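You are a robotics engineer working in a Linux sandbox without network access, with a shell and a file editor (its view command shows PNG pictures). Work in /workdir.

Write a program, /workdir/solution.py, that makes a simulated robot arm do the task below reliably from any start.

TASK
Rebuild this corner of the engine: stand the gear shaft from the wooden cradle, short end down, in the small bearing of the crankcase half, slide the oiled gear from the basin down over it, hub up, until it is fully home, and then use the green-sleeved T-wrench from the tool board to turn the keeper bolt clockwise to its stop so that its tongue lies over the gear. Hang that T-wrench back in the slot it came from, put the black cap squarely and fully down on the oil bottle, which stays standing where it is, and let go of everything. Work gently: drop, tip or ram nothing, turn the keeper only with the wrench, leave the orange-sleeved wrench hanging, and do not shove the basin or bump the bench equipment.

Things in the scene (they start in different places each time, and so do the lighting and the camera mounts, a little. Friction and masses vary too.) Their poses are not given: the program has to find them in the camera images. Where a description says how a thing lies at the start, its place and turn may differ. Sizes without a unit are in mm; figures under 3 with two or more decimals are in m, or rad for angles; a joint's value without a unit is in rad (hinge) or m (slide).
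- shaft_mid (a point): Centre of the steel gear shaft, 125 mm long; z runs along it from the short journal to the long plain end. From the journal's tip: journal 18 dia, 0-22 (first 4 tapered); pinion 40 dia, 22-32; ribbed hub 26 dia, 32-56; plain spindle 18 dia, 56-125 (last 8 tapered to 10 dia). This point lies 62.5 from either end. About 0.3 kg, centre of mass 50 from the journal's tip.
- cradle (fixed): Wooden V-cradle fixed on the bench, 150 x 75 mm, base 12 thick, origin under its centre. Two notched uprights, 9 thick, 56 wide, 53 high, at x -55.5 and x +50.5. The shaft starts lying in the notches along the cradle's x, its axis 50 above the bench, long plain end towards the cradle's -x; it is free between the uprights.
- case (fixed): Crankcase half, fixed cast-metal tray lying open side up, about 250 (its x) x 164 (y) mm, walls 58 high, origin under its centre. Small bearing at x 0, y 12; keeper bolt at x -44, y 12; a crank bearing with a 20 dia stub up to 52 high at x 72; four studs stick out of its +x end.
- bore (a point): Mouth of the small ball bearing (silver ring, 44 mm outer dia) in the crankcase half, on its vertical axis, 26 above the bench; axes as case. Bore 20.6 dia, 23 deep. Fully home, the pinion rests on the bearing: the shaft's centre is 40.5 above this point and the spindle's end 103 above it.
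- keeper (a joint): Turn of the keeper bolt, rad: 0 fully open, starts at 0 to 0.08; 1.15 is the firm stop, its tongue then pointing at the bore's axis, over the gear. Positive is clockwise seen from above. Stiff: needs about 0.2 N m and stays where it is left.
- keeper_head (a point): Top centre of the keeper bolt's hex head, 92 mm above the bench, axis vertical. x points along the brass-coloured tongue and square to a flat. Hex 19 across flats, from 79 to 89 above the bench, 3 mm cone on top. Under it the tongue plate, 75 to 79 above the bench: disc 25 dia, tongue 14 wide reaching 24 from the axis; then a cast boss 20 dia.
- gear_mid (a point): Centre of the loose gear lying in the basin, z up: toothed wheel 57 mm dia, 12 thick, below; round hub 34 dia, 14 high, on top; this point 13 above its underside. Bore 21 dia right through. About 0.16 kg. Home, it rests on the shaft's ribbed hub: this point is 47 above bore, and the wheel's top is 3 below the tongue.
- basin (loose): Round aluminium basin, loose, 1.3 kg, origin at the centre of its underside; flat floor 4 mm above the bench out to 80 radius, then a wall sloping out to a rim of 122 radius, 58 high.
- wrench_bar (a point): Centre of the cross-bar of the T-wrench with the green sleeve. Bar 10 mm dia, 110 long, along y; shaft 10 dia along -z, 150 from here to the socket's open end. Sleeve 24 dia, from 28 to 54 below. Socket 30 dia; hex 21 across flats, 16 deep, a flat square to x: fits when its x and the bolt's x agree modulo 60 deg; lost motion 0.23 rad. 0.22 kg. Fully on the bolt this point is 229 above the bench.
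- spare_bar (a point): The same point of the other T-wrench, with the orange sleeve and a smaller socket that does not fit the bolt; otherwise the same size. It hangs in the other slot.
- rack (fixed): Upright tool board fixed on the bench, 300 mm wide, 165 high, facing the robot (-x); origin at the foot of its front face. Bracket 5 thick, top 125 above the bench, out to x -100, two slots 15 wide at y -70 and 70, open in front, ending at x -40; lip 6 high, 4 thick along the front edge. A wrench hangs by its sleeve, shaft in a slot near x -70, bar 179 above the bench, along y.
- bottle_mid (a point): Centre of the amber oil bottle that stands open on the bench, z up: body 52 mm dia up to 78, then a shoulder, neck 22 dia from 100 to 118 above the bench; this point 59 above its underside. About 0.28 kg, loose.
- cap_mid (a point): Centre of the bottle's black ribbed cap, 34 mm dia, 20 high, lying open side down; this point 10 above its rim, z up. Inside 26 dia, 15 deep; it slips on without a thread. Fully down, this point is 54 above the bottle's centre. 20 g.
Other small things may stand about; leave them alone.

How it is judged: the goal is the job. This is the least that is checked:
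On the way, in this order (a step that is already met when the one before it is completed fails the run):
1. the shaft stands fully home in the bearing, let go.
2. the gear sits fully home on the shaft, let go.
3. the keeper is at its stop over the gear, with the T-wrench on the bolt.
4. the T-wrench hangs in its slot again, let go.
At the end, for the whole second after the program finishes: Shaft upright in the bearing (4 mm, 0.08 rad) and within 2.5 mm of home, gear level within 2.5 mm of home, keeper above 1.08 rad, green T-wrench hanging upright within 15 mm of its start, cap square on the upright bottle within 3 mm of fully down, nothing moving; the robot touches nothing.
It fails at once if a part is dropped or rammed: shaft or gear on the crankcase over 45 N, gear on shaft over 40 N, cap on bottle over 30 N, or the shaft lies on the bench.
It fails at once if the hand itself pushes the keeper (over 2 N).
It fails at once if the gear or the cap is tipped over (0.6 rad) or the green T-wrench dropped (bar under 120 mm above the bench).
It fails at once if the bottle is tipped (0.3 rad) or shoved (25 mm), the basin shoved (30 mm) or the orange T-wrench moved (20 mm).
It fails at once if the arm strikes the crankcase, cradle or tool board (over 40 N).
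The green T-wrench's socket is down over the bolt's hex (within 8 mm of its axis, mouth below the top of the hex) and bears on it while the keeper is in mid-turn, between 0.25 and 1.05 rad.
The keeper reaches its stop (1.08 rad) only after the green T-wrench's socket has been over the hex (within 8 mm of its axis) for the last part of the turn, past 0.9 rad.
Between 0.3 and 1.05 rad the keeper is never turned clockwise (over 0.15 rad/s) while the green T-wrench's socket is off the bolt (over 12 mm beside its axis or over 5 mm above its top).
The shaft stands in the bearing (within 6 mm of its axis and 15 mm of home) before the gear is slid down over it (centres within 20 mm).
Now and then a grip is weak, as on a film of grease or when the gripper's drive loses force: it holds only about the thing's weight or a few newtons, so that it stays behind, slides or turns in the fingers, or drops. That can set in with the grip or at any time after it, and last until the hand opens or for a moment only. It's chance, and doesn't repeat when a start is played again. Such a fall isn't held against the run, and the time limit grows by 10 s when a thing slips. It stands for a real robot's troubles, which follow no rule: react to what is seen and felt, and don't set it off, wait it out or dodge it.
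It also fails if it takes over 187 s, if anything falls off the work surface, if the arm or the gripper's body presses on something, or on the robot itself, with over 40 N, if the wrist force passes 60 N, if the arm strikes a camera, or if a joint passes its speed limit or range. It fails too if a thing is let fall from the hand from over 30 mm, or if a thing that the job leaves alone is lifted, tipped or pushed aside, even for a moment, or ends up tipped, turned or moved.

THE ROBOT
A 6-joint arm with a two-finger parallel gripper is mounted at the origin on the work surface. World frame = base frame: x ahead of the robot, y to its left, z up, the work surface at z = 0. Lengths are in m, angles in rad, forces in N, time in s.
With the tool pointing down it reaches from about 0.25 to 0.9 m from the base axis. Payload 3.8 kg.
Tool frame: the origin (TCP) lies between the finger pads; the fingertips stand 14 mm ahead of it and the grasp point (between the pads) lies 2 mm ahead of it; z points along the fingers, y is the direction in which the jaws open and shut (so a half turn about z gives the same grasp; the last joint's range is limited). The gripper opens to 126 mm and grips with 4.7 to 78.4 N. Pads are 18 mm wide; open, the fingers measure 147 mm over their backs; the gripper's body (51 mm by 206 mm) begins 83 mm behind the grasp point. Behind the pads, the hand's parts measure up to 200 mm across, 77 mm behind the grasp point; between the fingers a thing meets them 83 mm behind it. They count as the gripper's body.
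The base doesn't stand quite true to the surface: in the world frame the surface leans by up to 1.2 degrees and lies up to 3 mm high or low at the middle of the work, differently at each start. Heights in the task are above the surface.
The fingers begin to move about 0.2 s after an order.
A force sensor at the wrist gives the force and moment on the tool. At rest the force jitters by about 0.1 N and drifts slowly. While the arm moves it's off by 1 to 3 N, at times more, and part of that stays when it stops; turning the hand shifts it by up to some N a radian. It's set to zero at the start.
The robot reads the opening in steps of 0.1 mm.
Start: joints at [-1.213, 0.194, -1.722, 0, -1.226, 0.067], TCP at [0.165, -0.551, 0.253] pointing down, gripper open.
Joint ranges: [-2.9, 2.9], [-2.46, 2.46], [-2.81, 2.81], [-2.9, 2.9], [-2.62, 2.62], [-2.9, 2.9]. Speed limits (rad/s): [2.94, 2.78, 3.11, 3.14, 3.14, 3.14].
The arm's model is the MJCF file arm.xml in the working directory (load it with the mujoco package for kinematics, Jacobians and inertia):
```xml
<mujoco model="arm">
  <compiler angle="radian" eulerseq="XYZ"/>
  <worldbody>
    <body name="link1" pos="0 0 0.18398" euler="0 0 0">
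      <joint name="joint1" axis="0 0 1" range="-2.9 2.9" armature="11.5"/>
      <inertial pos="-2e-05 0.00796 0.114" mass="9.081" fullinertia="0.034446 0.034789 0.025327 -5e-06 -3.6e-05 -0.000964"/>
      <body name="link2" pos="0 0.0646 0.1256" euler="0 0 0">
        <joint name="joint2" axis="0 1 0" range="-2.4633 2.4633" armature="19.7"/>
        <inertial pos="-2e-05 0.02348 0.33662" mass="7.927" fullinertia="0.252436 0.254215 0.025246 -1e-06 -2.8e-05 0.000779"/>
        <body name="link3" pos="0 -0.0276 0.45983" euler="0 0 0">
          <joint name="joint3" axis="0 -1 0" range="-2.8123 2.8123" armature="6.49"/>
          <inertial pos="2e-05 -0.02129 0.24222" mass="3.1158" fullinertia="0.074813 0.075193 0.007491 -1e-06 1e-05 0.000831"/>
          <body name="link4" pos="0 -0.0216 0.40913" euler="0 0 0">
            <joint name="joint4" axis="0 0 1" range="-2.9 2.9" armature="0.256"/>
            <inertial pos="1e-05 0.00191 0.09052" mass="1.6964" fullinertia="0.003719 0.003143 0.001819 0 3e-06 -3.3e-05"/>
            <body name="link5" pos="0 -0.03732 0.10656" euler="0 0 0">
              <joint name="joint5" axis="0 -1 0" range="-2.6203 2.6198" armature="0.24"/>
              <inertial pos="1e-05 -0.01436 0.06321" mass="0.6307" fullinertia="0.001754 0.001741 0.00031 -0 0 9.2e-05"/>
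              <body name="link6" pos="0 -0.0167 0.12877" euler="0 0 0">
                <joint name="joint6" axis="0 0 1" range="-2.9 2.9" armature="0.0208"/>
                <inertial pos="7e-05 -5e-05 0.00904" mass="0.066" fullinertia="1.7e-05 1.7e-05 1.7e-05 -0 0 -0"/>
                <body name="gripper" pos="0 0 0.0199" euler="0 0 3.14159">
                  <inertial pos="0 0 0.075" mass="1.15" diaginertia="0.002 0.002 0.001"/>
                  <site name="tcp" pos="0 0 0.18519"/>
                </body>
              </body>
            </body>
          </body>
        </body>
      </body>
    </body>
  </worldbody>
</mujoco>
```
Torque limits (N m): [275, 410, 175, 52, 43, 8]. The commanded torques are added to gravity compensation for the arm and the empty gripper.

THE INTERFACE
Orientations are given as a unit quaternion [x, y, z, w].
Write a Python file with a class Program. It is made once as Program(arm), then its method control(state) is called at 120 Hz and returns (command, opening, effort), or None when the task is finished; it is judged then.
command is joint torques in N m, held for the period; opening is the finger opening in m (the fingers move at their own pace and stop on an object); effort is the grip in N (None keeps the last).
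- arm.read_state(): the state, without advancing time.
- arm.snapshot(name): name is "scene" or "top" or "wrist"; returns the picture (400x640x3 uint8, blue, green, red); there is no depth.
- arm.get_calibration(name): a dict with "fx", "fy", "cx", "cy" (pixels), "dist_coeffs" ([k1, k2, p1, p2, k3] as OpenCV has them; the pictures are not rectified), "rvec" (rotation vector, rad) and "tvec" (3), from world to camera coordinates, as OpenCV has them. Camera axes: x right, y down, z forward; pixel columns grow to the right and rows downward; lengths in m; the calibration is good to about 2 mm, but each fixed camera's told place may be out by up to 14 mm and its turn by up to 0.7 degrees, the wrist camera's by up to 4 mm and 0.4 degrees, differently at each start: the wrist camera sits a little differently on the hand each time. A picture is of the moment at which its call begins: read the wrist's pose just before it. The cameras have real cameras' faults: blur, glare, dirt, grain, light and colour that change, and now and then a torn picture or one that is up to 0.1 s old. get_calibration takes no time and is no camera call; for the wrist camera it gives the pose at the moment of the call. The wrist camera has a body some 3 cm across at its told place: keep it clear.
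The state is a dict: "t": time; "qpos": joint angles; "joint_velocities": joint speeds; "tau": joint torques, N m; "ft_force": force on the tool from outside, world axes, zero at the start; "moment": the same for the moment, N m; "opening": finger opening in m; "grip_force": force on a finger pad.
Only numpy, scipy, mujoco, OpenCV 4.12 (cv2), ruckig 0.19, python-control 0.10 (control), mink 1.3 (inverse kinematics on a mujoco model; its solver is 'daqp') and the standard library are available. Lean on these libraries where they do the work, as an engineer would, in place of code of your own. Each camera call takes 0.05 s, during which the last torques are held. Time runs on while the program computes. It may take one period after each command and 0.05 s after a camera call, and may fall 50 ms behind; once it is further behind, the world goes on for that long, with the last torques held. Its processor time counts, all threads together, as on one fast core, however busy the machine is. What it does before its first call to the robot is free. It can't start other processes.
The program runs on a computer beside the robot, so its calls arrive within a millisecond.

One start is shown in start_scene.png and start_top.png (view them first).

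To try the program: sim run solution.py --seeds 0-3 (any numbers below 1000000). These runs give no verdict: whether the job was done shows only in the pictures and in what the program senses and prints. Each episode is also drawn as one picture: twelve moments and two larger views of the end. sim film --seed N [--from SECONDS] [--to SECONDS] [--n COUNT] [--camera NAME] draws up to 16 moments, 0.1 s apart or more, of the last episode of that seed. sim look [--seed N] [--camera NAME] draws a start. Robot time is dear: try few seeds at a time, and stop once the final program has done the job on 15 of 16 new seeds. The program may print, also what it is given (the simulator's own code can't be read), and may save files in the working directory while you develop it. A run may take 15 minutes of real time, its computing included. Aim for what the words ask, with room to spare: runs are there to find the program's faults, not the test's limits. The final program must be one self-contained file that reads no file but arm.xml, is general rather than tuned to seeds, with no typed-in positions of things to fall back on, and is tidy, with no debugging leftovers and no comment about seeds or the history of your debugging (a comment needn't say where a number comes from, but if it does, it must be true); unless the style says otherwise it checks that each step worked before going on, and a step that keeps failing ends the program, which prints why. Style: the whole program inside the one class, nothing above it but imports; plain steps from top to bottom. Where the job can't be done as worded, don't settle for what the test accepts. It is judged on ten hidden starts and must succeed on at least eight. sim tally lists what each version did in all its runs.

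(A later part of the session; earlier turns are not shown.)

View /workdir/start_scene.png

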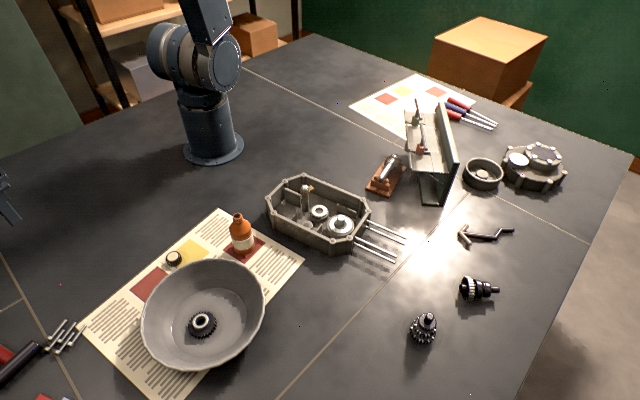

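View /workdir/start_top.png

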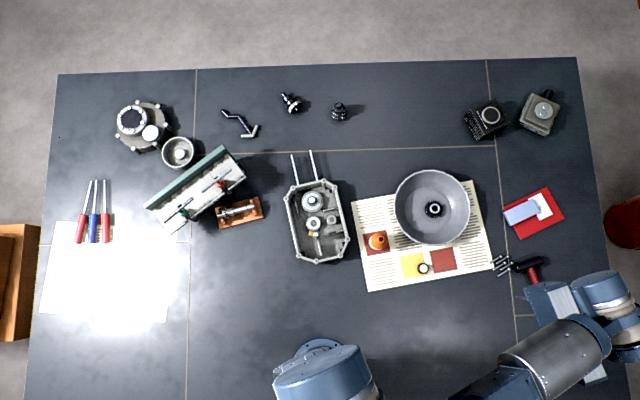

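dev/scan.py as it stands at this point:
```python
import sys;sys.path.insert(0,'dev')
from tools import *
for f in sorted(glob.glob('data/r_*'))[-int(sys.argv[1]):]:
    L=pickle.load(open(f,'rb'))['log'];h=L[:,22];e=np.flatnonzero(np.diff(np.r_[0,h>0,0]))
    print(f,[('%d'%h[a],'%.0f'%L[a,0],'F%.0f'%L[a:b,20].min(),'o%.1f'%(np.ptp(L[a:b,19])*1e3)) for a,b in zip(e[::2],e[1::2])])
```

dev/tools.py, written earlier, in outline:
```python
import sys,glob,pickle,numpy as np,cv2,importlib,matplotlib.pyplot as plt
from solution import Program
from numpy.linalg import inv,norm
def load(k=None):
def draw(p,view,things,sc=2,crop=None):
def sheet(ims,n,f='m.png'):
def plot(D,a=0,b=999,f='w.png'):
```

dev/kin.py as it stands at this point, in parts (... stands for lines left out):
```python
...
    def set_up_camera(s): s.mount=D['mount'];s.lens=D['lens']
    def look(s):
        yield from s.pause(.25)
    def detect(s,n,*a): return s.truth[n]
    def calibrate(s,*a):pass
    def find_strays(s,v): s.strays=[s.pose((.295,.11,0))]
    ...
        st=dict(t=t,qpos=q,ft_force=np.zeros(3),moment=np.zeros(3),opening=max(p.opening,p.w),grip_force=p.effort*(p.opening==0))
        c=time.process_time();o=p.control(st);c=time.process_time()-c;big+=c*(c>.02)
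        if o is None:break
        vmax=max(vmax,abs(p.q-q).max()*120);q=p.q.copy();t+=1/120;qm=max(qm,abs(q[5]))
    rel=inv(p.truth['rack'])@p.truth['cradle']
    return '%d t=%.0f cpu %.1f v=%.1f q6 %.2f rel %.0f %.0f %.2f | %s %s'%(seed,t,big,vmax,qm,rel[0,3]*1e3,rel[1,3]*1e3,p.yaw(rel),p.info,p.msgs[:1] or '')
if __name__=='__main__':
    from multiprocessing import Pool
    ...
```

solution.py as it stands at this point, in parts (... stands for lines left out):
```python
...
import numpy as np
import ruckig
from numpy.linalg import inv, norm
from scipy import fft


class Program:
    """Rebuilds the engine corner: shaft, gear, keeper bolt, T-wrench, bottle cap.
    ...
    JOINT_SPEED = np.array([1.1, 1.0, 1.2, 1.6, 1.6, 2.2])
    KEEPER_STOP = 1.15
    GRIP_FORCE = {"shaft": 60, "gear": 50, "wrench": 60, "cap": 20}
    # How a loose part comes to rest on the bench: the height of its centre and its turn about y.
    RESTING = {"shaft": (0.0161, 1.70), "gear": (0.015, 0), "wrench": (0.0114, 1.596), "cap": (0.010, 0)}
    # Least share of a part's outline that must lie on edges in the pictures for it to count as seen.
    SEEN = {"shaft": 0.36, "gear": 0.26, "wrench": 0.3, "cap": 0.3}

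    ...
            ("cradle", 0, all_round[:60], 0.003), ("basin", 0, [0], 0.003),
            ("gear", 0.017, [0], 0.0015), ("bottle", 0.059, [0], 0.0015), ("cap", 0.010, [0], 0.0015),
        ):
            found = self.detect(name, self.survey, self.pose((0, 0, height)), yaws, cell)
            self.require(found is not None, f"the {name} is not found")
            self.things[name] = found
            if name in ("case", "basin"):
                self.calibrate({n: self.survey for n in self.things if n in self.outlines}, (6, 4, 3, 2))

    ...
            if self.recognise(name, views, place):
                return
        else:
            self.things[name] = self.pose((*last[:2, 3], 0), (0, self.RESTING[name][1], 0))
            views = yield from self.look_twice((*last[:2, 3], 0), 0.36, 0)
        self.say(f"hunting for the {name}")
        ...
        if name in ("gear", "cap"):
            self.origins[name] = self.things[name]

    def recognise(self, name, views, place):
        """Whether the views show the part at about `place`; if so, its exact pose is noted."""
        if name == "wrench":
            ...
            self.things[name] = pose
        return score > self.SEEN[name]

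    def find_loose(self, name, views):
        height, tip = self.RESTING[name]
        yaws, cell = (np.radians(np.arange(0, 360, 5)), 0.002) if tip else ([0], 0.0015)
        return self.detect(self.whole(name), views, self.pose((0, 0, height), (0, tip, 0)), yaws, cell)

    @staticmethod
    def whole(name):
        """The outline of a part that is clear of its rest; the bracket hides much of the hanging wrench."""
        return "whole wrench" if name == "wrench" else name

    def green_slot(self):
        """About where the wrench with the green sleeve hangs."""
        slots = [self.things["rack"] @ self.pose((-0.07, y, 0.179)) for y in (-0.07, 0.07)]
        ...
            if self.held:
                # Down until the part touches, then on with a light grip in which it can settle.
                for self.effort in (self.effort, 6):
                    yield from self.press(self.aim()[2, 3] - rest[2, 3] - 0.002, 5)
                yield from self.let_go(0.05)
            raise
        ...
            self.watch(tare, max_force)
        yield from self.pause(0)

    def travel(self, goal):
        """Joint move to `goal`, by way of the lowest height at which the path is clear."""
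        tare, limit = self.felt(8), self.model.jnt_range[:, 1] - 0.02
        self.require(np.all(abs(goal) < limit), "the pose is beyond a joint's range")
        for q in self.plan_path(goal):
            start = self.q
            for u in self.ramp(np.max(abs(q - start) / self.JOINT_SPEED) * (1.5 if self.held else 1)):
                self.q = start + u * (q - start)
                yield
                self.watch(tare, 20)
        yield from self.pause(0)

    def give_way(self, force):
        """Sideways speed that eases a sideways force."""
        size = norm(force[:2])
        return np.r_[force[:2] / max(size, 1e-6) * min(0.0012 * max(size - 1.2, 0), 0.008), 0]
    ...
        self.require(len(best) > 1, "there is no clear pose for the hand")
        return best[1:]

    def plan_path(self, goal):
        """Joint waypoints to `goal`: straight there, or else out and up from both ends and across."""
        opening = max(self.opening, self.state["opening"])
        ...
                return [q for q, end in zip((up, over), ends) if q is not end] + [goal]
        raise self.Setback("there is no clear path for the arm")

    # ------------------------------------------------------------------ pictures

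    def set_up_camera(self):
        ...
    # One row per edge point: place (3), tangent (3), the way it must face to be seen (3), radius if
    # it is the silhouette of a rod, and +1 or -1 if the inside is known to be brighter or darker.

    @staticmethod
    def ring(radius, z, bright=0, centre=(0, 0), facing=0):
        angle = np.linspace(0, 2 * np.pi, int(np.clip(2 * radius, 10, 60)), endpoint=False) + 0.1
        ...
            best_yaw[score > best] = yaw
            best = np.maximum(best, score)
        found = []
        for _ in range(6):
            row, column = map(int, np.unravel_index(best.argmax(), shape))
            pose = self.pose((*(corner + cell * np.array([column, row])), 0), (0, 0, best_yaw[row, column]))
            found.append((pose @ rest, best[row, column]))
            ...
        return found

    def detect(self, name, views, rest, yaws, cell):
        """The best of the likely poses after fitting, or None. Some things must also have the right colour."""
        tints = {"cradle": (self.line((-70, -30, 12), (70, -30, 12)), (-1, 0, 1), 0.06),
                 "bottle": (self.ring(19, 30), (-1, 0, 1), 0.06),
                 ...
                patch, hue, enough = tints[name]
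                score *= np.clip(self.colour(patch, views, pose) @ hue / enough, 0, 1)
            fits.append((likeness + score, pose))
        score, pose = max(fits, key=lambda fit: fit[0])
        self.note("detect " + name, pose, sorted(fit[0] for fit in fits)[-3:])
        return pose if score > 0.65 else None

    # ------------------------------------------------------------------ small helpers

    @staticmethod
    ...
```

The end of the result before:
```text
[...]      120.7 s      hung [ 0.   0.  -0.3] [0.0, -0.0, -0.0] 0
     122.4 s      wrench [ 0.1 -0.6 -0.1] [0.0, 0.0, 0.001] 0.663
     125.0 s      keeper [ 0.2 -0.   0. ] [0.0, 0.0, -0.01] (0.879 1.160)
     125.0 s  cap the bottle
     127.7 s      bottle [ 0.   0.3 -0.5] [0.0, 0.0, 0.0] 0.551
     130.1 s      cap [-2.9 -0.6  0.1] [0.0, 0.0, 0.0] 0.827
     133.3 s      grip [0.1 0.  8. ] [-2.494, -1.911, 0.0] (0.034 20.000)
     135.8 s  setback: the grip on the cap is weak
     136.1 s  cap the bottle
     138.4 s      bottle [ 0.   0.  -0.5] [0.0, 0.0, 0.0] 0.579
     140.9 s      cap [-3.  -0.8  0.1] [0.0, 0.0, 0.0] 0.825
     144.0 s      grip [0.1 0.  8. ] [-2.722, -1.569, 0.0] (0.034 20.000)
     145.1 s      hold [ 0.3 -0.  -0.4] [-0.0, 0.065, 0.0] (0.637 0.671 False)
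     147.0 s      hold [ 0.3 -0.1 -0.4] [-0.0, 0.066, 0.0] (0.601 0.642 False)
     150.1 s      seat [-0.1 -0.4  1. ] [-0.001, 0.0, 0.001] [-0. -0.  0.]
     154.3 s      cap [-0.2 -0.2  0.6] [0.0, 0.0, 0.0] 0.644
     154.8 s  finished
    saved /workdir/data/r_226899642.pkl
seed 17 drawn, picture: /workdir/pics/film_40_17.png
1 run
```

```bash
cd /workdir; python dev/scan.py 4; python - <<'E'
import cv2,numpy as np
I=[cv2.imread('pics/film_%s.png'%k)[675:] for k in ('38_15','39_16')]
import sys;sys.path.insert(0,'dev')
from tools import *
cv2.imwrite('w.png',np.vstack(I))
p,D,V=load('226868740');fits(p,D,V,68,91)
E
sim film --seed 15 --from 31 --to 33.5 --n 12;sim film --seed 16 --from 80 --to 82.5 --n 12
```

View /workdir/w.png

View /workdir/m.png

```text
data/r_226652149.pkl [('1', '29', 'F0', 'o10.7')]
data/r_226783956.pkl [('1', '26', 'F6', 'o0.9'), ('1', '37', 'F60', 'o0.0'), ('2', '58', 'F50', 'o0.0'), ('3', '78', 'F0', 'o10.7')]
data/r_226868740.pkl [('1', '27', 'F4', 'o1.0'), ('1', '41', 'F60', 'o0.0'), ('2', '63', 'F0', 'o10.7'), ('2', '88', 'F50', 'o0.0'), ('3', '110', 'F60', 'o0.0'), ('4', '146', 'F20', 'o0.0')]
data/r_226899642.pkl [('1', '25', 'F4', 'o1.0'), ('2', '52', 'F6', 'o0.7'), ('2', '60', 'F50', 'o0.0'), ('3', '80', 'F4', 'o1.4'), ('3', '100', 'F60', 'o0.0'), ('4', '133', 'F6', 'o0.5'), ('4', '144', 'F20', 'o0.0')]
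picture: /workdir/pics/part_3_15.png
picture: /workdir/pics/part_4_16.png
```

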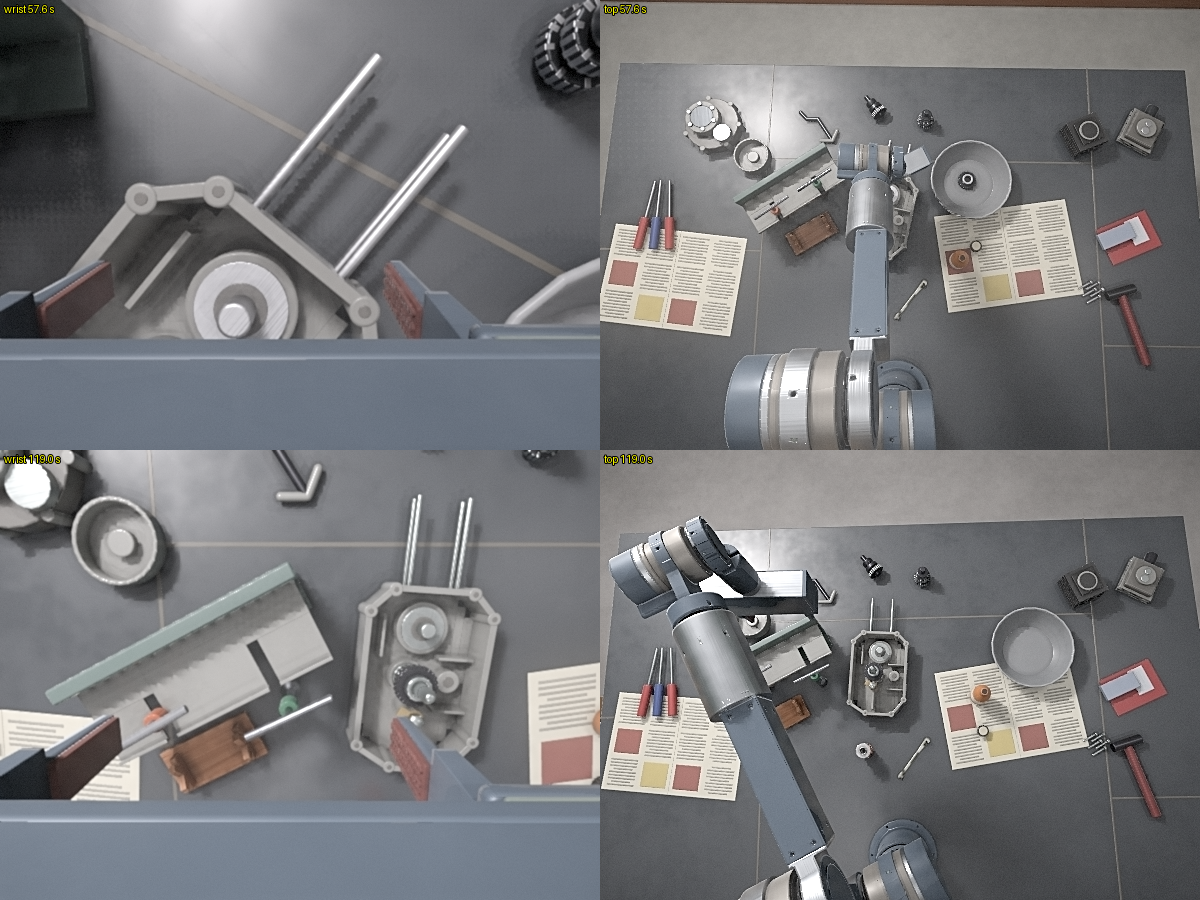

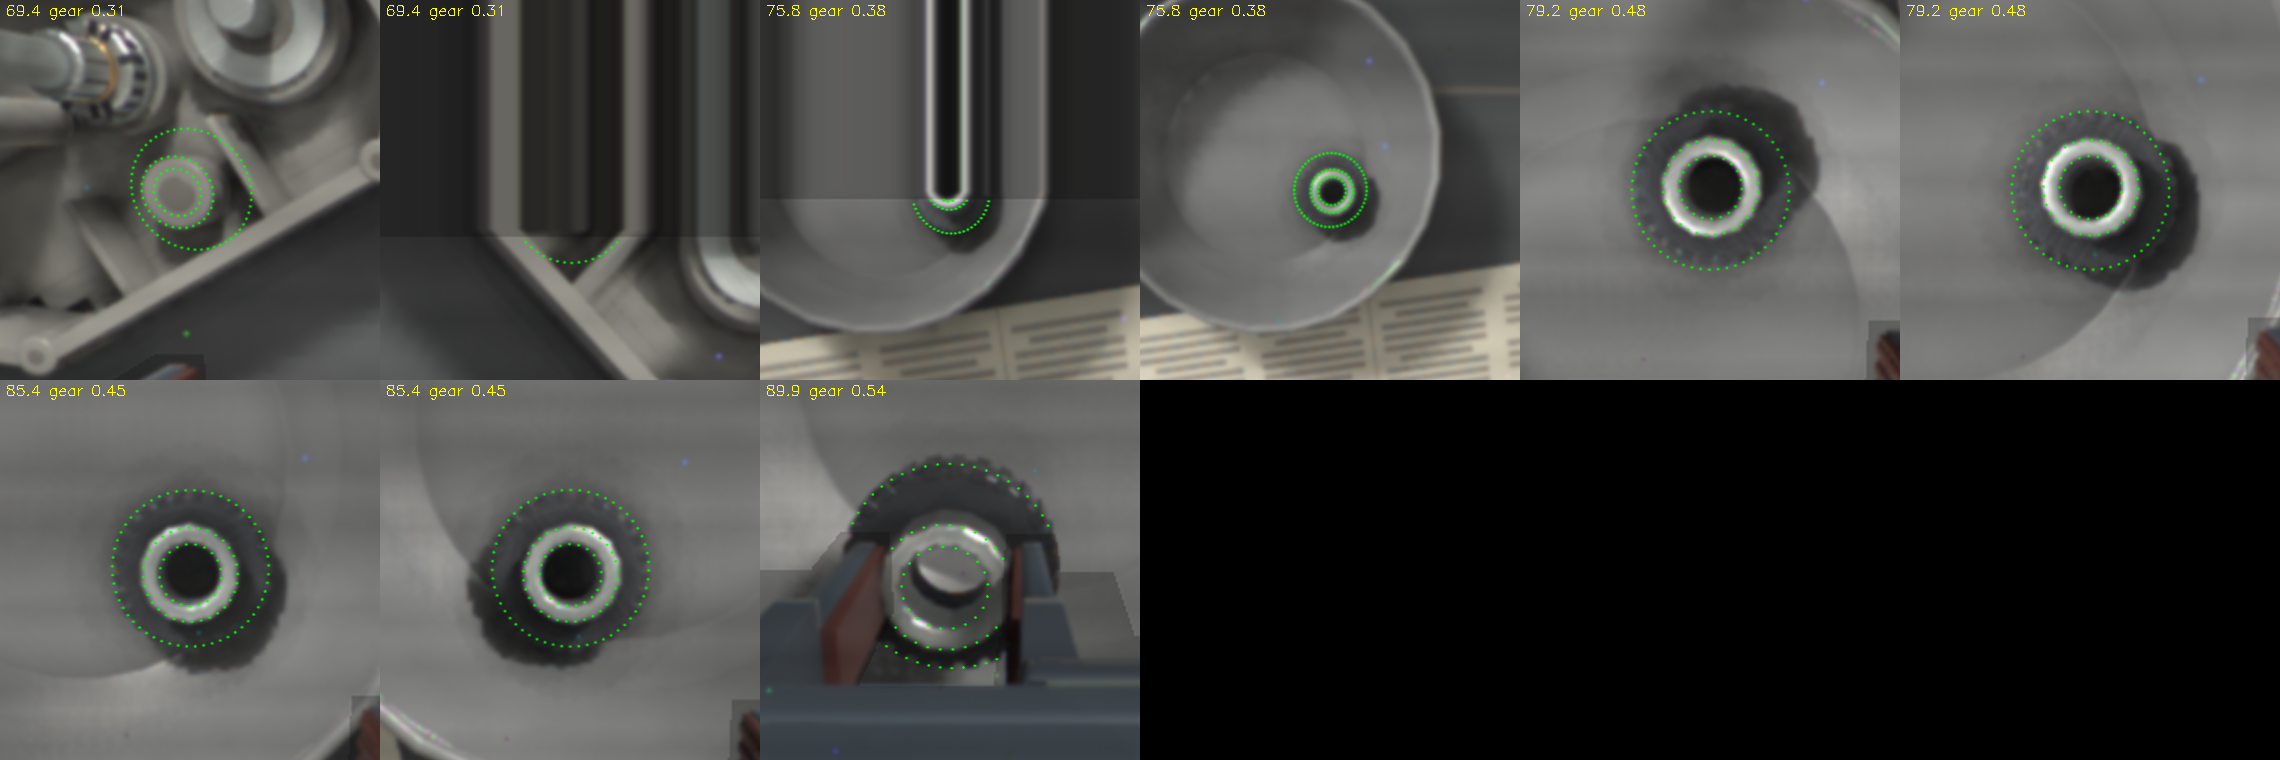

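View /workdir/pics/part_3_15.png

```bash
cd /workdir; python - <<'E'
import sys;sys.path.insert(0,'dev')
from tools import *
fig,ax=plt.subplots(4,3,figsize=(20,13))
for k,a,(t0,t1) in zip(('226783956','226899642','226899642','226868740'),ax,((25.5,28.5),(51.5,54.5),(133,136),(80.5,82.5))):
  L=pickle.load(open('data/r_%s.pkl'%k,'rb'))['log'];L=L[(L[:,0]>t0)&(L[:,0]<t1)]
  a[0].plot(L[:,0],L[:,20],L[:,0],L[:,19]*1e3);a[1].plot(L[:,0],L[:,13:16]);p=Program(None);a[2].plot(L[:,0],[p.tool(q)[2,3]*1e3 for q in L[:,7:13]])
plt.tight_layout();plt.savefig('w.png',dpi=80)
p,D,V=load('226652149');ims=[draw(p,v,[],1) for v in V[13:17]]
p,D,V=load('226783956');i=[i for i,x in enumerate(D['pics']) if x['state']['t']>82][0];ims+=[draw(p,v,[],1) for v in V[i:i+2]];sheet(ims,2)
E
```

View /workdir/w.png

View /workdir/m.png

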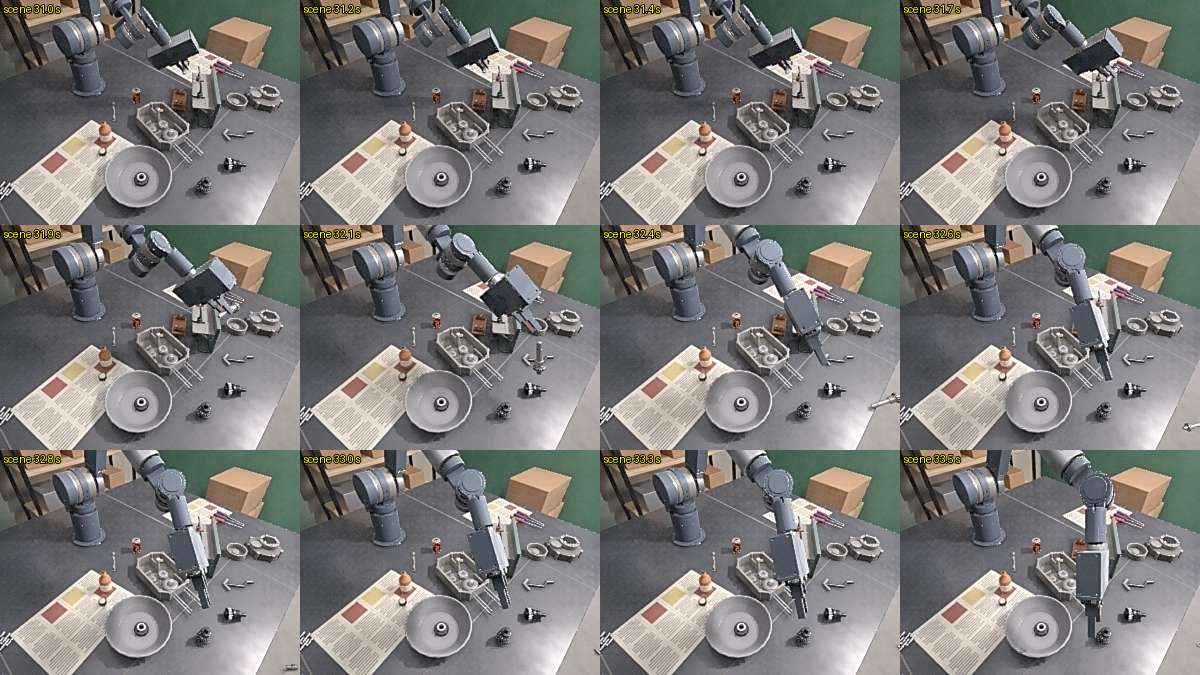

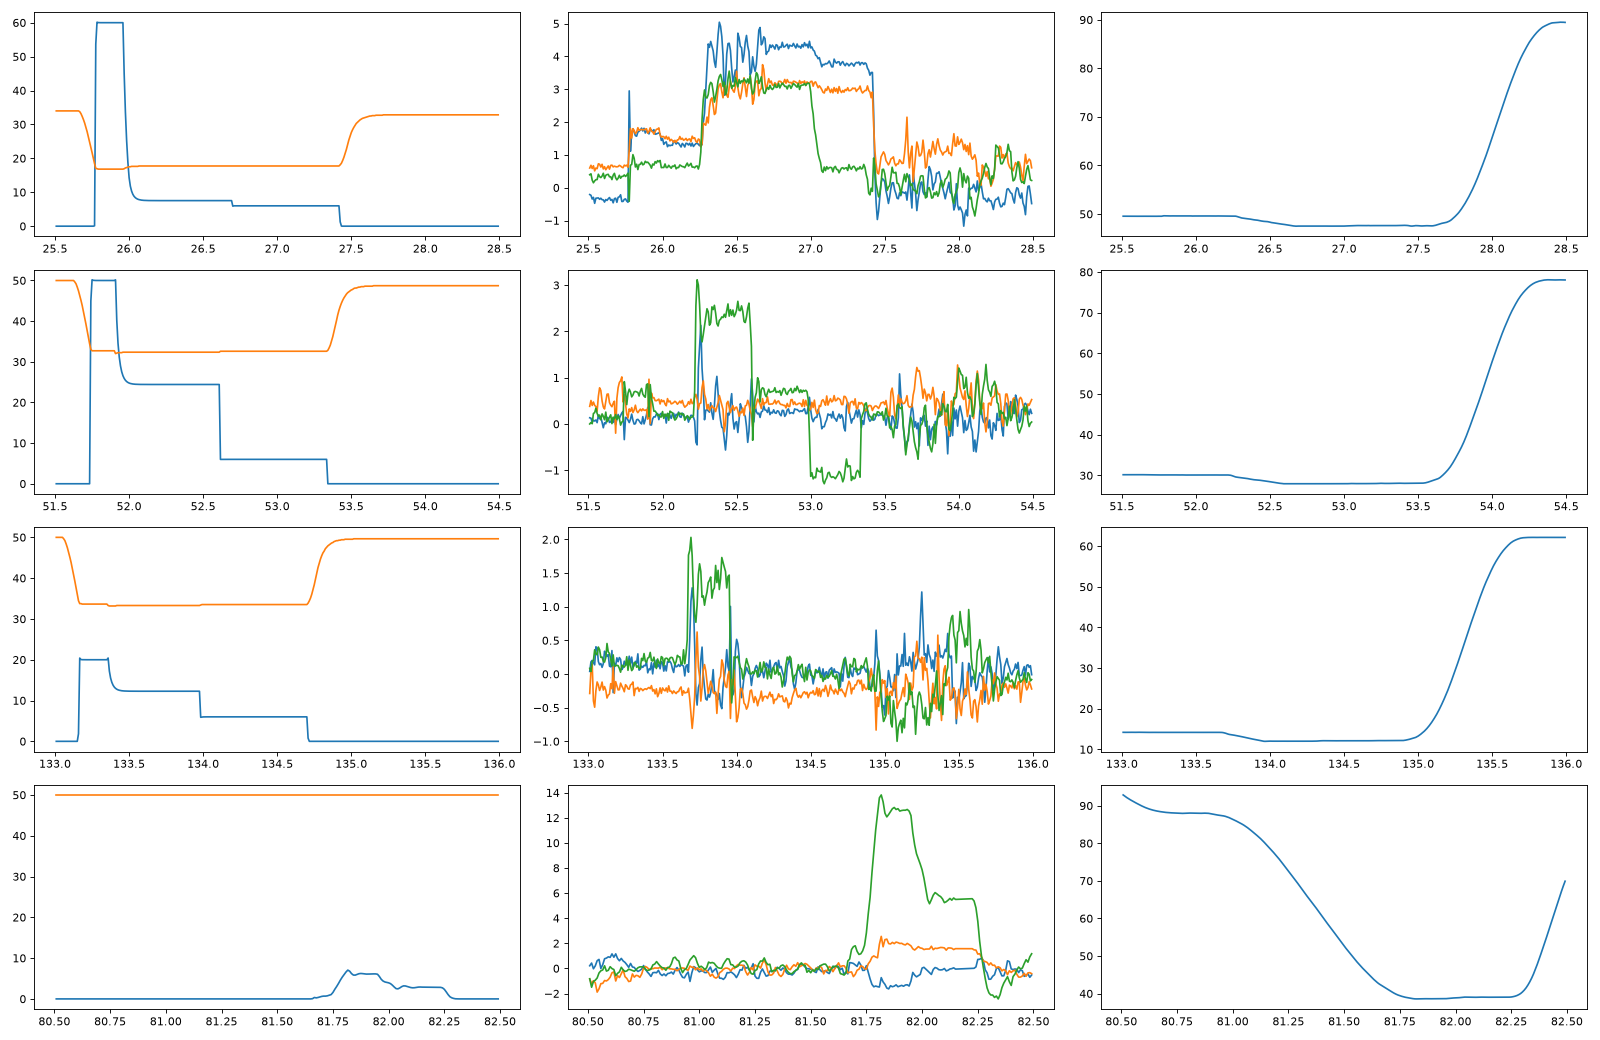

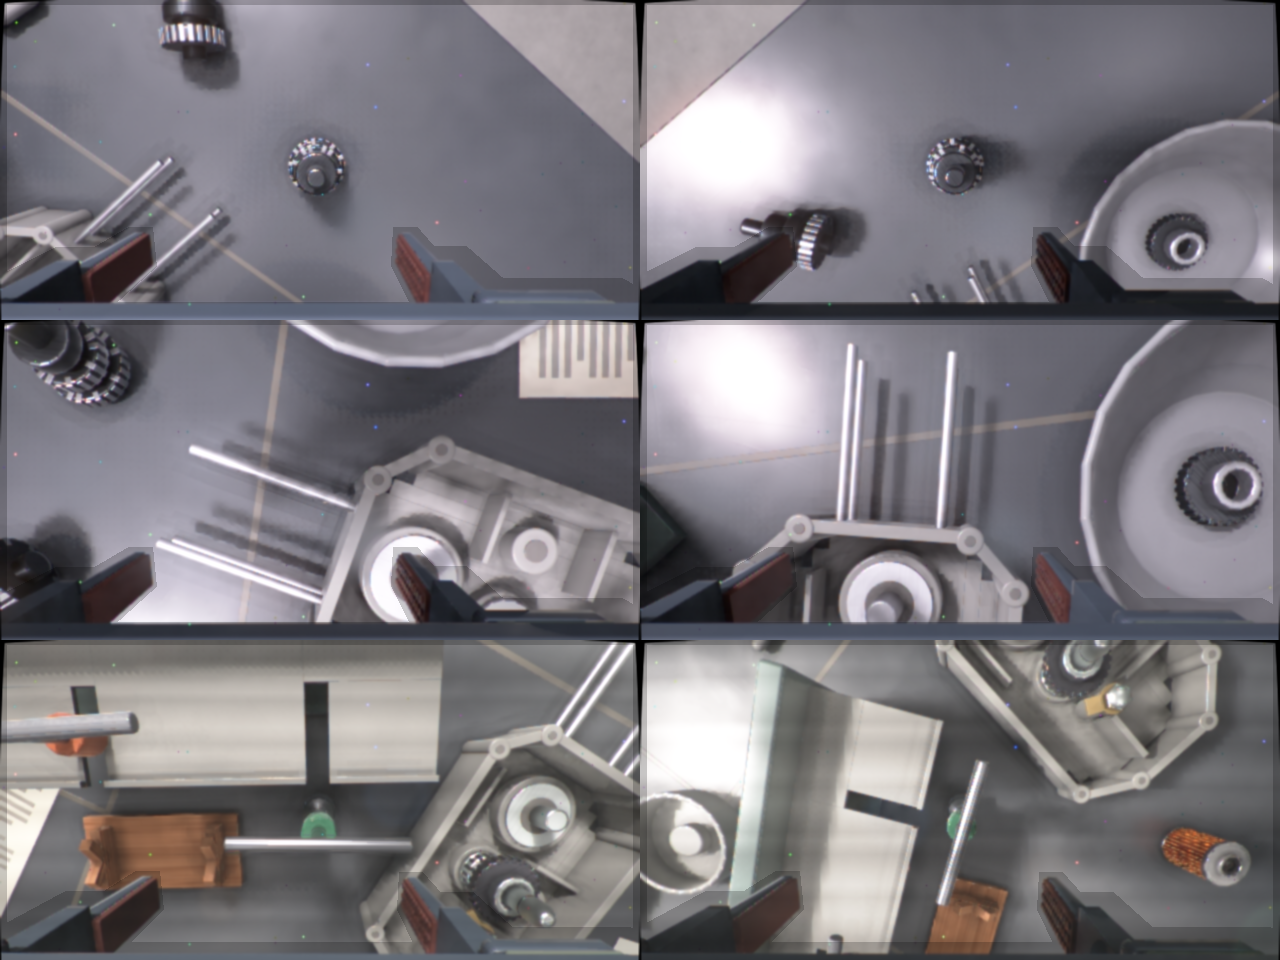

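```bash
cd /workdir; python - <<'E'
s=open('solution.py').read()
def cut(a,b,new):
    global s
    i=s.index(a);j=s.index(b,i);s=s[:i]+new+s[j:]
def rep(a,b):
    global s
    assert a in s,a
    s=s.replace(a,b)
rep("from scipy import fft\n","from scipy import fft\nfrom scipy.interpolate import make_interp_spline\n")
cut("    def travel(self","    def give_way",'''    def travel(self, goal):
        """Move to the joint angles `goal` by a clear path, slowly if there is a load."""
        tare = self.felt(8)
        self.require(np.all(abs(goal) < self.model.jnt_range[:, 1] - 0.02), "the pose is beyond a joint's range")
        for leg in self.plan_path(goal):
            seconds = np.max(abs(np.diff(leg, axis=0)) / self.JOINT_SPEED) * (len(leg) - 1)
            if self.held:
                seconds = max(1.3 * seconds, norm((self.tool(leg[-1]) - self.tool(leg[0]))[:3, 3]) / 0.22)
            for self.q in make_interp_spline(np.linspace(0, 1, len(leg)), leg)(self.ramp(seconds)):
                yield
                self.watch(tare, 20)
        yield from self.pause(0)

''')
cut("    def plan_path(self","    # ------------------------------------------------------------------ pictures",'''    def leg(self, a, b):
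        """Evenly spaced joint angles from a to b. While the hand tilts a load, the first three
        joints keep the load on a straight line, so that it is not swung about."""
        path, ends = np.linspace(a, b, 4 + int(abs(b - a).max() / 0.04)), (self.tool(a), self.tool(b))
        if self.held and max(end[2, 2] for end in ends) > -0.98:
            jacobian, bend = np.zeros((3, 6)), np.zeros(3)
            for q, spot in zip(path[1:-1], np.linspace(*ends, len(path))[1:, :3, 3]):
                for _ in range(3):
                    miss = spot - self.tool(q + np.r_[bend, 0, 0, 0])[:3, 3]
                    mujoco.mj_comPos(self.model, self.data)
                    mujoco.mj_jacSite(self.model, self.data, jacobian, None, 0)
                    bend += np.linalg.lstsq(jacobian[:, :3], miss, rcond=0.02)[0]
                q[:3] += bend
        return path

    def plan_path(self, goal):
        """Legs to `goal`: straight there, or else up (and back) from both ends and across, as low as is clear."""
        opening = max(self.opening, self.state["opening"])
        limit = self.model.jnt_range[:, 1] - 0.05
        ends = (self.q, goal)

        def room(q):
            return self.clearance(self.hand(q), opening, q=q)

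        def clear(leg, wanted):
            smooth = abs(np.diff(leg, axis=0)).max() < 0.15 and leg[:, 2].min() > -2.68
            return smooth and all(room(q) >= wanted for q in leg[1:])

        def rises(q, height):
            """The clear legs that lead up from q to `height`."""
            hand = self.hand(q)
            rise, back = height - hand[2, 3], hand[:3, 2] * (-1, -1, 0)
            if rise < 0.002:
                return [q[None]]
            lifts = [self.pose(rise * (self.UP + share * back)) for share in ((0, 1) if norm(back) > 0.2 else (0,))]
            legs = [self.leg(q, np.clip(self.solve_ik(lift @ hand, q, 8), -limit, limit)) for lift in lifts]
            return [leg for leg in legs if clear(leg, min(0.016, room(q) - 0.002, 0.6 * room(q)))]

        wanted = max(min(0.02, *(room(q) - 0.002 for q in ends)), 0.008)
        # A load crosses no lower than where it is going, in case it slides or swings down in the fingers.
        lowest = (max if self.held else min)(self.hand(q)[2, 3] for q in ends)
        for height in lowest + np.array([0, 0.03, 0.06, 0.09, 0.13, 0.17, 0.23, 0.3, 0.38]):
            for up, down in product(*(rises(q, height) for q in ends)):
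                across = self.leg(up[-1], down[-1])
                if clear(across, wanted):
                    return [leg for leg in (up, across, down[::-1]) if abs(leg[-1] - leg[0]).max() > 1e-5]
        raise self.Setback("there is no clear path for the arm")

''')
cut("    # How a loose part comes","    # Least share",'''    # The ways a loose part can rest on the bench and be picked up: its centre's height and its turn about y.
    RESTING = {"shaft": [(0.0161, 1.70)], "gear": [(0.015, 0)], "wrench": [(0.150, 0), (0.0114, 1.596)], "cap": [(0.010, 0)]}
''')
cut("            self.things[name] = self.pose((*last[:2, 3], 0), (0, self.REST","    def recognise",'''            height, tip = self.RESTING[name][0]
            self.things[name] = self.pose((*last[:2, 3], height), (0, tip, 0))
            views = yield from self.look_twice((*last[:2, 3], 0), 0.4, 0)
        self.say(f"hunting for the {name}")
        found = self.find_loose(name, views)
        if found is None:
            yield from self.sweep_bench()
            found = self.find_loose(name, self.survey)
        self.require(found is not None, f"the {name} is not found lying where and as it can be picked up")
        self.things[name] = found
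        lying_wrench = name == "wrench" and not self.upright(name)
        views = yield from self.look_twice(self.at(found, (0, 0, -60 * lying_wrench)), 0.26, 0.3)
        spread = (4, 4, 2, 0.04, 0.04, 0 if name in ("gear", "cap") else 0.06)
        self.things[name], score = self.refine_widely(self.whole(name), views, found, spread)
        self.note("loose", self.things[name], score)
        self.require(score > 0.33, f"what was taken for the {name} is something else")
        if name in ("gear", "cap"):
            self.origins[name] = self.things[name]

''')
cut("    def find_loose(","    @staticmethod\n    def whole",'''    def find_loose(self, name, views):
        """The pose of a part that rests on the open bench or in the basin, or None."""
        yaws, cell = ([0], 0.0015) if name in ("gear", "cap") else (np.radians(np.arange(0, 360, 5)), 0.002)
        fits = [fit for height, tip in self.RESTING[name]
                for fit in self.detect(self.whole(name), views, self.pose((0, 0, height), (0, tip, 0)), yaws, cell)]
        for score, pose in sorted(fits, key=lambda fit: -fit[0]):
            foot = np.array([[*pose[:2, 3], 0.01, 0]])
            if score > 0.65 and all(self.distance(foot, fixed, self.things[fixed]) > 0.005 for fixed in ("case", "cradle", "rack")):
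                return pose

''')
rep('''        """The best of the likely poses after fitting, or None. Some things must also have the right colour."""''','''        """Scores and poses of the likely places after fitting. Some things must also have the right colour."""''')
cut("        score, pose = max(fits, key=lambda fit: fit[0])\n        self.note(\"detect","    # ------------------------------------------------------------------ small",'''        self.note("detect " + name, max(fits, key=lambda fit: fit[0])[1], sorted(fit[0] for fit in fits)[-3:])
        return fits

''')
cut('''            found = self.detect(name, self.survey, self.pose''','''            if name in ("case", "basin")''','''            fits = self.detect(name, self.survey, self.pose((0, 0, height)), yaws, cell)
            score, self.things[name] = max(fits, key=lambda fit: fit[0])
            self.require(score > 0.6, f"the {name} is not found")
''')
rep("        for _ in range(6):\n            row","        for _ in range(8):\n            row")
rep("rest[2, 3] - 0.002, 5)","rest[2, 3] - 0.0035, 5)")
open('solution.py','w').write(s)
t=open('dev/kin.py').read()
t=t.replace("return s.truth[n]","return [(1,s.truth[n])]")
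t=t.replace("vmax=max(vmax,","zmax=max(zmax,p.aim()[2,3]*(p.held=='shaft'));vmax=max(vmax,").replace("vmax=0;","vmax=0;zmax=0;").replace("p.info,p.msgs","p.info+' z %.2f'%zmax,p.msgs")
open('dev/kin.py','w').write(t)
E
cat > dev/t10.py <<'E'
import sys;sys.path.insert(0,'dev')
from tools import *
p,D,V=load('226783956');p.note=lambda w,T,e:print(w,T[:3,3],e);i=[i for i,x in enumerate(D['pics']) if x['state']['t']>82][0]
print(p.find_loose('wrench',V[i:i+2]));print(p.find_loose('wrench',V[i+2:i+7]))
E
export OMP_NUM_THREADS=1 OPENBLAS_NUM_THREADS=1; python dev/t10.py; python dev/kin.py "[-1,-2,-3,-4,-5,-6,-7,*range(0,57)]" | cut -c1-220 | tee dev/k.txt
```

```text
detect whole wrench [0.518 0.243 0.15 ] [0.24686868678388724, 0.2971669864278351, 0.6920526414328632]
detect whole wrench [0.584 0.124 0.011] [0.4412645101547241, 0.4631129711328783, 0.4752927536632902]
[[ 0.922 -0.388  0.     0.518]
 [ 0.388  0.922  0.     0.243]
 [ 0.     0.     1.     0.15 ]
 [ 0.     0.     0.     1.   ]]
detect whole wrench [0.518 0.244 0.15 ] [0.24923616647720337, 0.29894775298567927, 0.7943392455357219]
detect whole wrench [0.657 0.03  0.011] [0.4418665234016521, 0.4587434484765269, 0.4924149879630816]
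[[ 0.897 -0.442  0.     0.518]
 [ 0.442  0.897  0.     0.244]
 [ 0.     0.     1.     0.15 ]
 [ 0.     0.     0.     1.   ]]
-1 t=101 cpu 4.2 v=2.2 q6 2.59 rel -200 -44 1.27 | lean 0.70 flip 0 room 16 q [ 0.77 -1.09 -2.36] shaft 24 gear 30 wrench 0 cap 20 z 0.16 
-2 t=106 cpu 7.1 v=2.2 q6 2.85 rel -150 63 2.04 | lean 0.28 flip 0 room 17 q [ 1.41 -0.74  2.7 ] shaft 16 gear 30 wrench 0 cap 20 z 0.18 
-3 t=105 cpu 7.2 v=2.2 q6 2.70 rel -158 -15 1.62 | lean 0.28 flip 0 room 6 q [ 0.83 -0.6  -2.7 ] shaft 17 gear 30 wrench 0 cap 20 z 0.16 
-4 t=105 cpu 7.1 v=2.2 q6 2.58 rel -200 204 1.50 | lean 0.55 flip 0 room 15 q [ 0.86 -0.8  -2.42] shaft 12 gear 30 wrench 0 cap 20 z 0.19 
-5 t=108 cpu 6.8 v=2.2 q6 2.56 rel -174 176 1.90 | lean 0.40 flip 0 room 17 q [-1.76  0.67 -0.35] shaft 15 gear 30 wrench 0 cap 20 z 0.15 
-6 t=104 cpu 6.8 v=2.2 q6 2.55 rel -171 84 1.91 | lean 0.55 flip 0 room 17 q [-1.71  0.84 -0.46] shaft 19 gear 30 wrench 0 cap 20 z 0.15 
-7 t=106 cpu 8.5 v=2.2 q6 2.58 rel -156 27 1.53 | lean 0.40 flip 0 room 12 q [-1.92  0.62 -0.07] shaft 13 gear 30 wrench 0 cap 20 z 0.18 
0 t=102 cpu 5.1 v=2.2 q6 2.66 rel -313 -21 1.75 | lean 0.70 flip 0 room 16 q [ 0.59 -1.25 -2.53] shaft 24 gear 30 wrench 0 cap 20 z 0.16 
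1 t=103 cpu 6.0 v=2.2 q6 2.62 rel -227 51 1.24 | lean 0.70 flip 0 room 16 q [ 1.   -0.87 -2.26] shaft 24 gear 30 wrench 0 cap 20 z 0.19 
2 t=99 cpu 6.4 v=2.2 q6 2.60 rel -261 7 1.28 | lean 0.55 flip 0 room 16 q [ 0.53 -1.17 -1.99] shaft 30 gear 30 wrench 0 cap 20 z 0.16 
3 t=99 cpu 5.2 v=2.2 q6 2.59 rel -172 111 1.71 | lean 0.28 flip 0 room 22 q [ 0.95 -0.41 -2.59] shaft 16 gear 30 wrench 0 cap 20 z 0.16 
4 t=103 cpu 7.1 v=2.2 q6 2.54 rel -263 164 1.33 | lean 0.40 flip 0 room 17 q [ 0.45 -1.06 -1.85] shaft 15 gear 30 wrench 0 cap 20 z 0.18 
5 t=104 cpu 5.2 v=2.2 q6 2.51 rel -203 115 2.11 | lean 0.28 flip 0 room 17 q [ 0.65 -0.64 -2.42] shaft 7 gear 30 wrench 0 cap 20 z 0.18 
6 t=101 cpu 5.0 v=2.2 q6 2.57 rel -319 58 1.65 | lean 0.70 flip 0 room 16 q [ 0.73 -1.12 -2.41] shaft 24 gear 30 wrench 0 cap 20 z 0.19 
7 t=102 cpu 7.6 v=2.2 q6 2.59 rel -154 182 1.44 | lean 0.28 flip 0 room 19 q [ 0.86 -0.5  -2.59] shaft 17 gear 30 wrench 0 cap 20 z 0.16 
8 t=105 cpu 6.0 v=2.2 q6 2.57 rel -205 49 1.58 | lean 0.40 flip 0 room 19 q [ 0.64 -0.85 -2.52] shaft 15 gear 30 wrench 0 cap 20 z 0.15 
9 t=102 cpu 7.6 v=2.2 q6 2.67 rel -167 -42 1.67 | lean 0.28 flip 0 room 9 q [ 0.74 -0.66 -2.67] shaft 17 gear 30 wrench 0 cap 20 z 0.15 
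10 t=101 cpu 5.0 v=2.2 q6 2.56 rel -172 163 1.08 | lean 0.70 flip 0 room 14 q [ 0.93 -0.94 -2.42] shaft 30 gear 30 wrench 0 cap 20 z 0.16 
11 t=105 cpu 5.6 v=2.2 q6 2.45 rel -249 80 1.85 | lean 0.70 flip 0 room 16 q [ 0.77 -1.09 -2.35] shaft 24 gear 30 wrench 0 cap 20 z 0.19 
12 t=106 cpu 5.5 v=2.2 q6 2.34 rel -306 178 1.51 | lean 0.70 flip 0 room 16 q [ 0.81 -1.05 -2.33] shaft 24 gear 30 wrench 0 cap 20 z 0.16 
13 t=100 cpu 5.6 v=2.2 q6 2.61 rel -219 -47 2.14 | lean 0.28 flip 0 room 15 q [ 0.44 -0.9  -2.57] shaft 15 gear 30 wrench 0 cap 20 z 0.15 
14 t=101 cpu 6.7 v=2.2 q6 2.68 rel -193 80 1.56 | lean 0.40 flip 0 room 20 q [ 0.84 -0.59 -2.39] shaft 15 gear 30 wrench 0 cap 20 z 0.15 
15 t=102 cpu 5.4 v=2.2 q6 2.54 rel -266 -101 2.20 | lean 0.55 flip 0 room 21 q [ 0.51 -1.15 -2.42] shaft 28 gear 30 wrench 0 cap 20 z 0.16 
16 t=106 cpu 5.6 v=2.2 q6 2.42 rel -268 -72 1.80 | lean 0.40 flip 0 room 17 q [ 0.39 -1.14 -1.88] shaft 15 gear 30 wrench 0 cap 20 z 0.18 
17 t=100 cpu 6.3 v=2.2 q6 2.60 rel -157 -65 1.28 | lean 0.40 flip 0 room 16 q [ 0.97 -0.53 -2.56] shaft 17 gear 30 wrench 0 cap 20 z 0.16 
18 t=103 cpu 5.5 v=2.2 q6 2.56 rel -265 24 1.40 | lean 0.70 flip 0 room 16 q [ 0.79 -1.08 -2.3 ] shaft 24 gear 30 wrench 0 cap 20 z 0.16 
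19 t=101 cpu 5.3 v=2.2 q6 2.57 rel -321 77 1.66 | lean 0.70 flip 0 room 16 q [ 0.85 -1.01 -2.32] shaft 24 gear 30 wrench 0 cap 20 z 0.19 
20 t=105 cpu 6.3 v=2.2 q6 2.53 rel -192 224 1.46 | lean 0.40 flip 0 room 10 q [ 0.68 -0.72 -2.29] shaft 13 gear 30 wrench 0 cap 20 z 0.18 
21 t=106 cpu 5.0 v=2.2 q6 2.47 rel -197 189 1.14 | lean 0.70 flip 0 room 16 q [ 1.05 -0.81 -2.19] shaft 15 gear 30 wrench 0 cap 20 z 0.16 
22 t=104 cpu 5.4 v=2.2 q6 2.41 rel -225 -62 1.96 | lean 0.40 flip 0 room 16 q [ 0.6  -0.86 -2.41] shaft 15 gear 30 wrench 0 cap 20 z 0.15 
23 t=102 cpu 4.7 v=2.2 q6 2.61 rel -195 52 1.59 | lean 0.28 flip 0 room 10 q [ 0.51 -0.68 -2.16] shaft 15 gear 30 wrench 0 cap 20 z 0.15 
24 t=107 cpu 4.4 v=2.2 q6 2.46 rel -153 45 2.20 | lean 0.28 flip 0 room 14 q [-1.34  0.67 -0.79] shaft 16 gear 30 wrench 0 cap 20 z 0.15 
25 t=102 cpu 5.5 v=2.2 q6 2.35 rel -323 4 1.73 | lean 0.40 flip 0 room 16 q [ 0.5  -0.95 -1.85] shaft 15 gear 30 wrench 0 cap 20 z 0.18 
26 t=106 cpu 5.2 v=2.2 q6 2.85 rel -166 16 2.06 | lean 0.40 flip 0 room 21 q [ 1.72 -0.66  2.63] shaft 20 gear 30 wrench 0 cap 20 z 0.18 
27 t=102 cpu 5.3 v=2.2 q6 2.52 rel -275 -189 1.63 | lean 0.70 flip 0 room 16 q [ 0.72 -1.16 -2.13] shaft 19 gear 30 wrench 0 cap 20 z 0.18 
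28 t=105 cpu 4.9 v=2.2 q6 2.56 rel -295 3 1.74 | lean 0.70 flip 0 room 17 q [ 0.58 -1.3  -2.18] shaft 19 gear 30 wrench 0 cap 20 z 0.18 
29 t=105 cpu 7.8 v=2.2 q6 2.31 rel -157 -118 2.20 | lean 0.55 flip 0 room 17 q [-2.09  1.02 -0.51] shaft 16 gear 30 wrench 0 cap 20 z 0.15 
30 t=102 cpu 4.9 v=2.2 q6 2.57 rel -309 18 1.30 | lean 0.70 flip 0 room 17 q [ 0.62 -1.26 -2.16] shaft 19 gear 30 wrench 0 cap 20 z 0.18 
31 t=107 cpu 5.7 v=2.2 q6 2.46 rel -236 -178 1.82 | lean 0.70 flip 0 room 18 q [ 0.61 -1.24 -2.23] shaft 19 gear 30 wrench 0 cap 20 z 0.18 
32 t=101 cpu 4.9 v=2.2 q6 2.63 rel -256 100 1.84 | lean 0.70 flip 0 room 16 q [ 0.74 -1.11 -2.39] shaft 24 gear 30 wrench 0 cap 20 z 0.19 
33 t=102 cpu 6.9 v=2.2 q6 2.62 rel -286 159 1.71 | lean 0.70 flip 0 room 16 q [ 0.62 -1.22 -2.43] shaft 30 gear 30 wrench 0 cap 20 z 0.19 
34 t=104 cpu 6.6 v=2.2 q6 2.85 rel -166 193 1.66 | lean 0.40 flip 0 room 22 q [ 2.1  -0.5   2.53] shaft 20 gear 30 wrench 0 cap 20 z 0.18 
35 t=100 cpu 4.6 v=2.2 q6 2.57 rel -260 -14 1.35 | lean 0.70 flip 0 room 16 q [ 0.71 -1.16 -2.39] shaft 24 gear 30 wrench 0 cap 20 z 0.16 
36 t=112 cpu 8.4 v=2.2 q6 2.45 rel -194 64 1.53 | lean 0.40 flip 0 room 16 q [ 0.75 -0.48 -1.98] shaft 20 gear 20 wrench 0 cap 20 z 0.28 
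37 t=103 cpu 5.0 v=2.2 q6 2.49 rel -241 32 1.24 | lean 0.70 flip 0 room 16 q [ 0.98 -0.88 -2.26] shaft 24 gear 30 wrench 0 cap 20 z 0.19 
38 t=106 cpu 6.7 v=2.2 q6 2.50 rel -154 55 1.61 | lean 0.55 flip 0 room 13 q [-1.75  0.78 -0.36] shaft 19 gear 30 wrench 0 cap 20 z 0.15 
39 t=101 cpu 6.0 v=2.2 q6 2.61 rel -265 68 1.81 | lean 0.70 flip 0 room 17 q [ 0.51 -1.31 -2.46] shaft 29 gear 30 wrench 0 cap 20 z 0.19 
40 t=104 cpu 5.8 v=2.2 q6 2.57 rel -192 27 1.44 | lean 0.40 flip 0 room 15 q [ 0.7  -0.75 -2.46] shaft 15 gear 30 wrench 0 cap 20 z 0.15 
41 t=106 cpu 6.3 v=2.2 q6 2.56 rel -166 -89 2.10 | lean 0.40 flip 0 room 19 q [-1.77  0.84 -0.6 ] shaft 20 gear 30 wrench 0 cap 20 z 0.15 
42 t=103 cpu 5.8 v=2.2 q6 2.61 rel -222 -28 1.76 | lean 0.28 flip 0 room 12 q [ 0.39 -0.82 -2.06] shaft 7 gear 30 wrench 0 cap 20 z 0.15 
43 t=104 cpu 3.9 v=2.2 q6 2.53 rel -172 22 1.11 | lean 0.70 flip 0 room 16 q [ 1.16 -0.73 -2.38] shaft 16 gear 30 wrench 0 cap 20 z 0.18 
44 t=103 cpu 4.8 v=2.2 q6 2.53 rel -246 -26 1.47 | lean 0.70 flip 0 room 16 q [ 0.65 -1.26 -2.39] shaft 24 gear 30 wrench 0 cap 20 z 0.16 
45 t=103 cpu 5.4 v=2.2 q6 2.52 rel -163 109 1.36 | lean 0.40 flip 0 room 16 q [ 0.93 -0.56 -2.52] shaft 20 gear 30 wrench 0 cap 20 z 0.16 
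46 t=105 cpu 6.4 v=2.2 q6 2.60 rel -367 26 1.67 | lean 0.70 flip 0 room 16 q [ 0.69 -1.21 -2.07] shaft 19 gear 30 wrench 0 cap 20 z 0.18 
47 t=103 cpu 6.3 v=2.2 q6 2.63 rel -343 117 1.46 | lean 0.70 flip 0 room 15 q [ 0.57 -1.33 -2.08] shaft 19 gear 30 wrench 0 cap 20 z 0.18 
48 t=104 cpu 6.9 v=2.2 q6 2.56 rel -208 91 1.62 | lean 0.40 flip 0 room 20 q [ 0.66 -0.81 -2.49] shaft 15 gear 30 wrench 0 cap 20 z 0.15 
49 t=104 cpu 6.3 v=2.2 q6 2.57 rel -186 90 1.74 | lean 0.40 flip 0 room 19 q [ 1.14 -0.35 -2.52] shaft 15 gear 30 wrench 0 cap 20 z 0.18 
50 t=100 cpu 5.9 v=2.2 q6 2.64 rel -165 122 1.38 | lean 0.40 flip 0 room 16 q [ 0.79 -0.24 -1.88] shaft 20 gear 30 wrench 0 cap 20 z 0.16 
51 t=101 cpu 4.1 v=2.2 q6 2.67 rel -280 -21 2.04 | lean 0.55 flip 0 room 20 q [ 0.61 -1.03 -2.22] shaft 25 gear 30 wrench 0 cap 20 z 0.19 
52 t=102 cpu 4.4 v=2.2 q6 2.49 rel -238 92 1.68 | lean 0.70 flip 0 room 16 q [ 0.59 -1.27 -2.49] shaft 24 gear 30 wrench 0 cap 20 z 0.16 
53 t=100 cpu 5.8 v=2.2 q6 2.59 rel -185 98 1.48 | lean 0.40 flip 0 room 18 q [ 0.85 -0.62 -2.49] shaft 17 gear 30 wrench 0 cap 20 z 0.16 
54 t=105 cpu 6.3 v=2.2 q6 2.53 rel -166 89 1.65 | lean 0.55 flip 0 room 19 q [-2.03  0.92 -0.28] shaft 19 gear 30 wrench 0 cap 20 z 0.15 
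55 t=105 cpu 5.3 v=2.2 q6 2.55 rel -226 245 1.87 | lean 0.55 flip 0 room 16 q [ 0.64 -1.02 -2.18] shaft 24 gear 30 wrench 0 cap 20 z 0.19 
56 t=105 cpu 7.0 v=2.2 q6 2.63 rel -155 -40 1.55 | lean 0.28 flip 0 room 10 q [ 0.84 -0.54 -2.63] shaft 16 gear 30 wrench 0 cap 20 z 0.15
```

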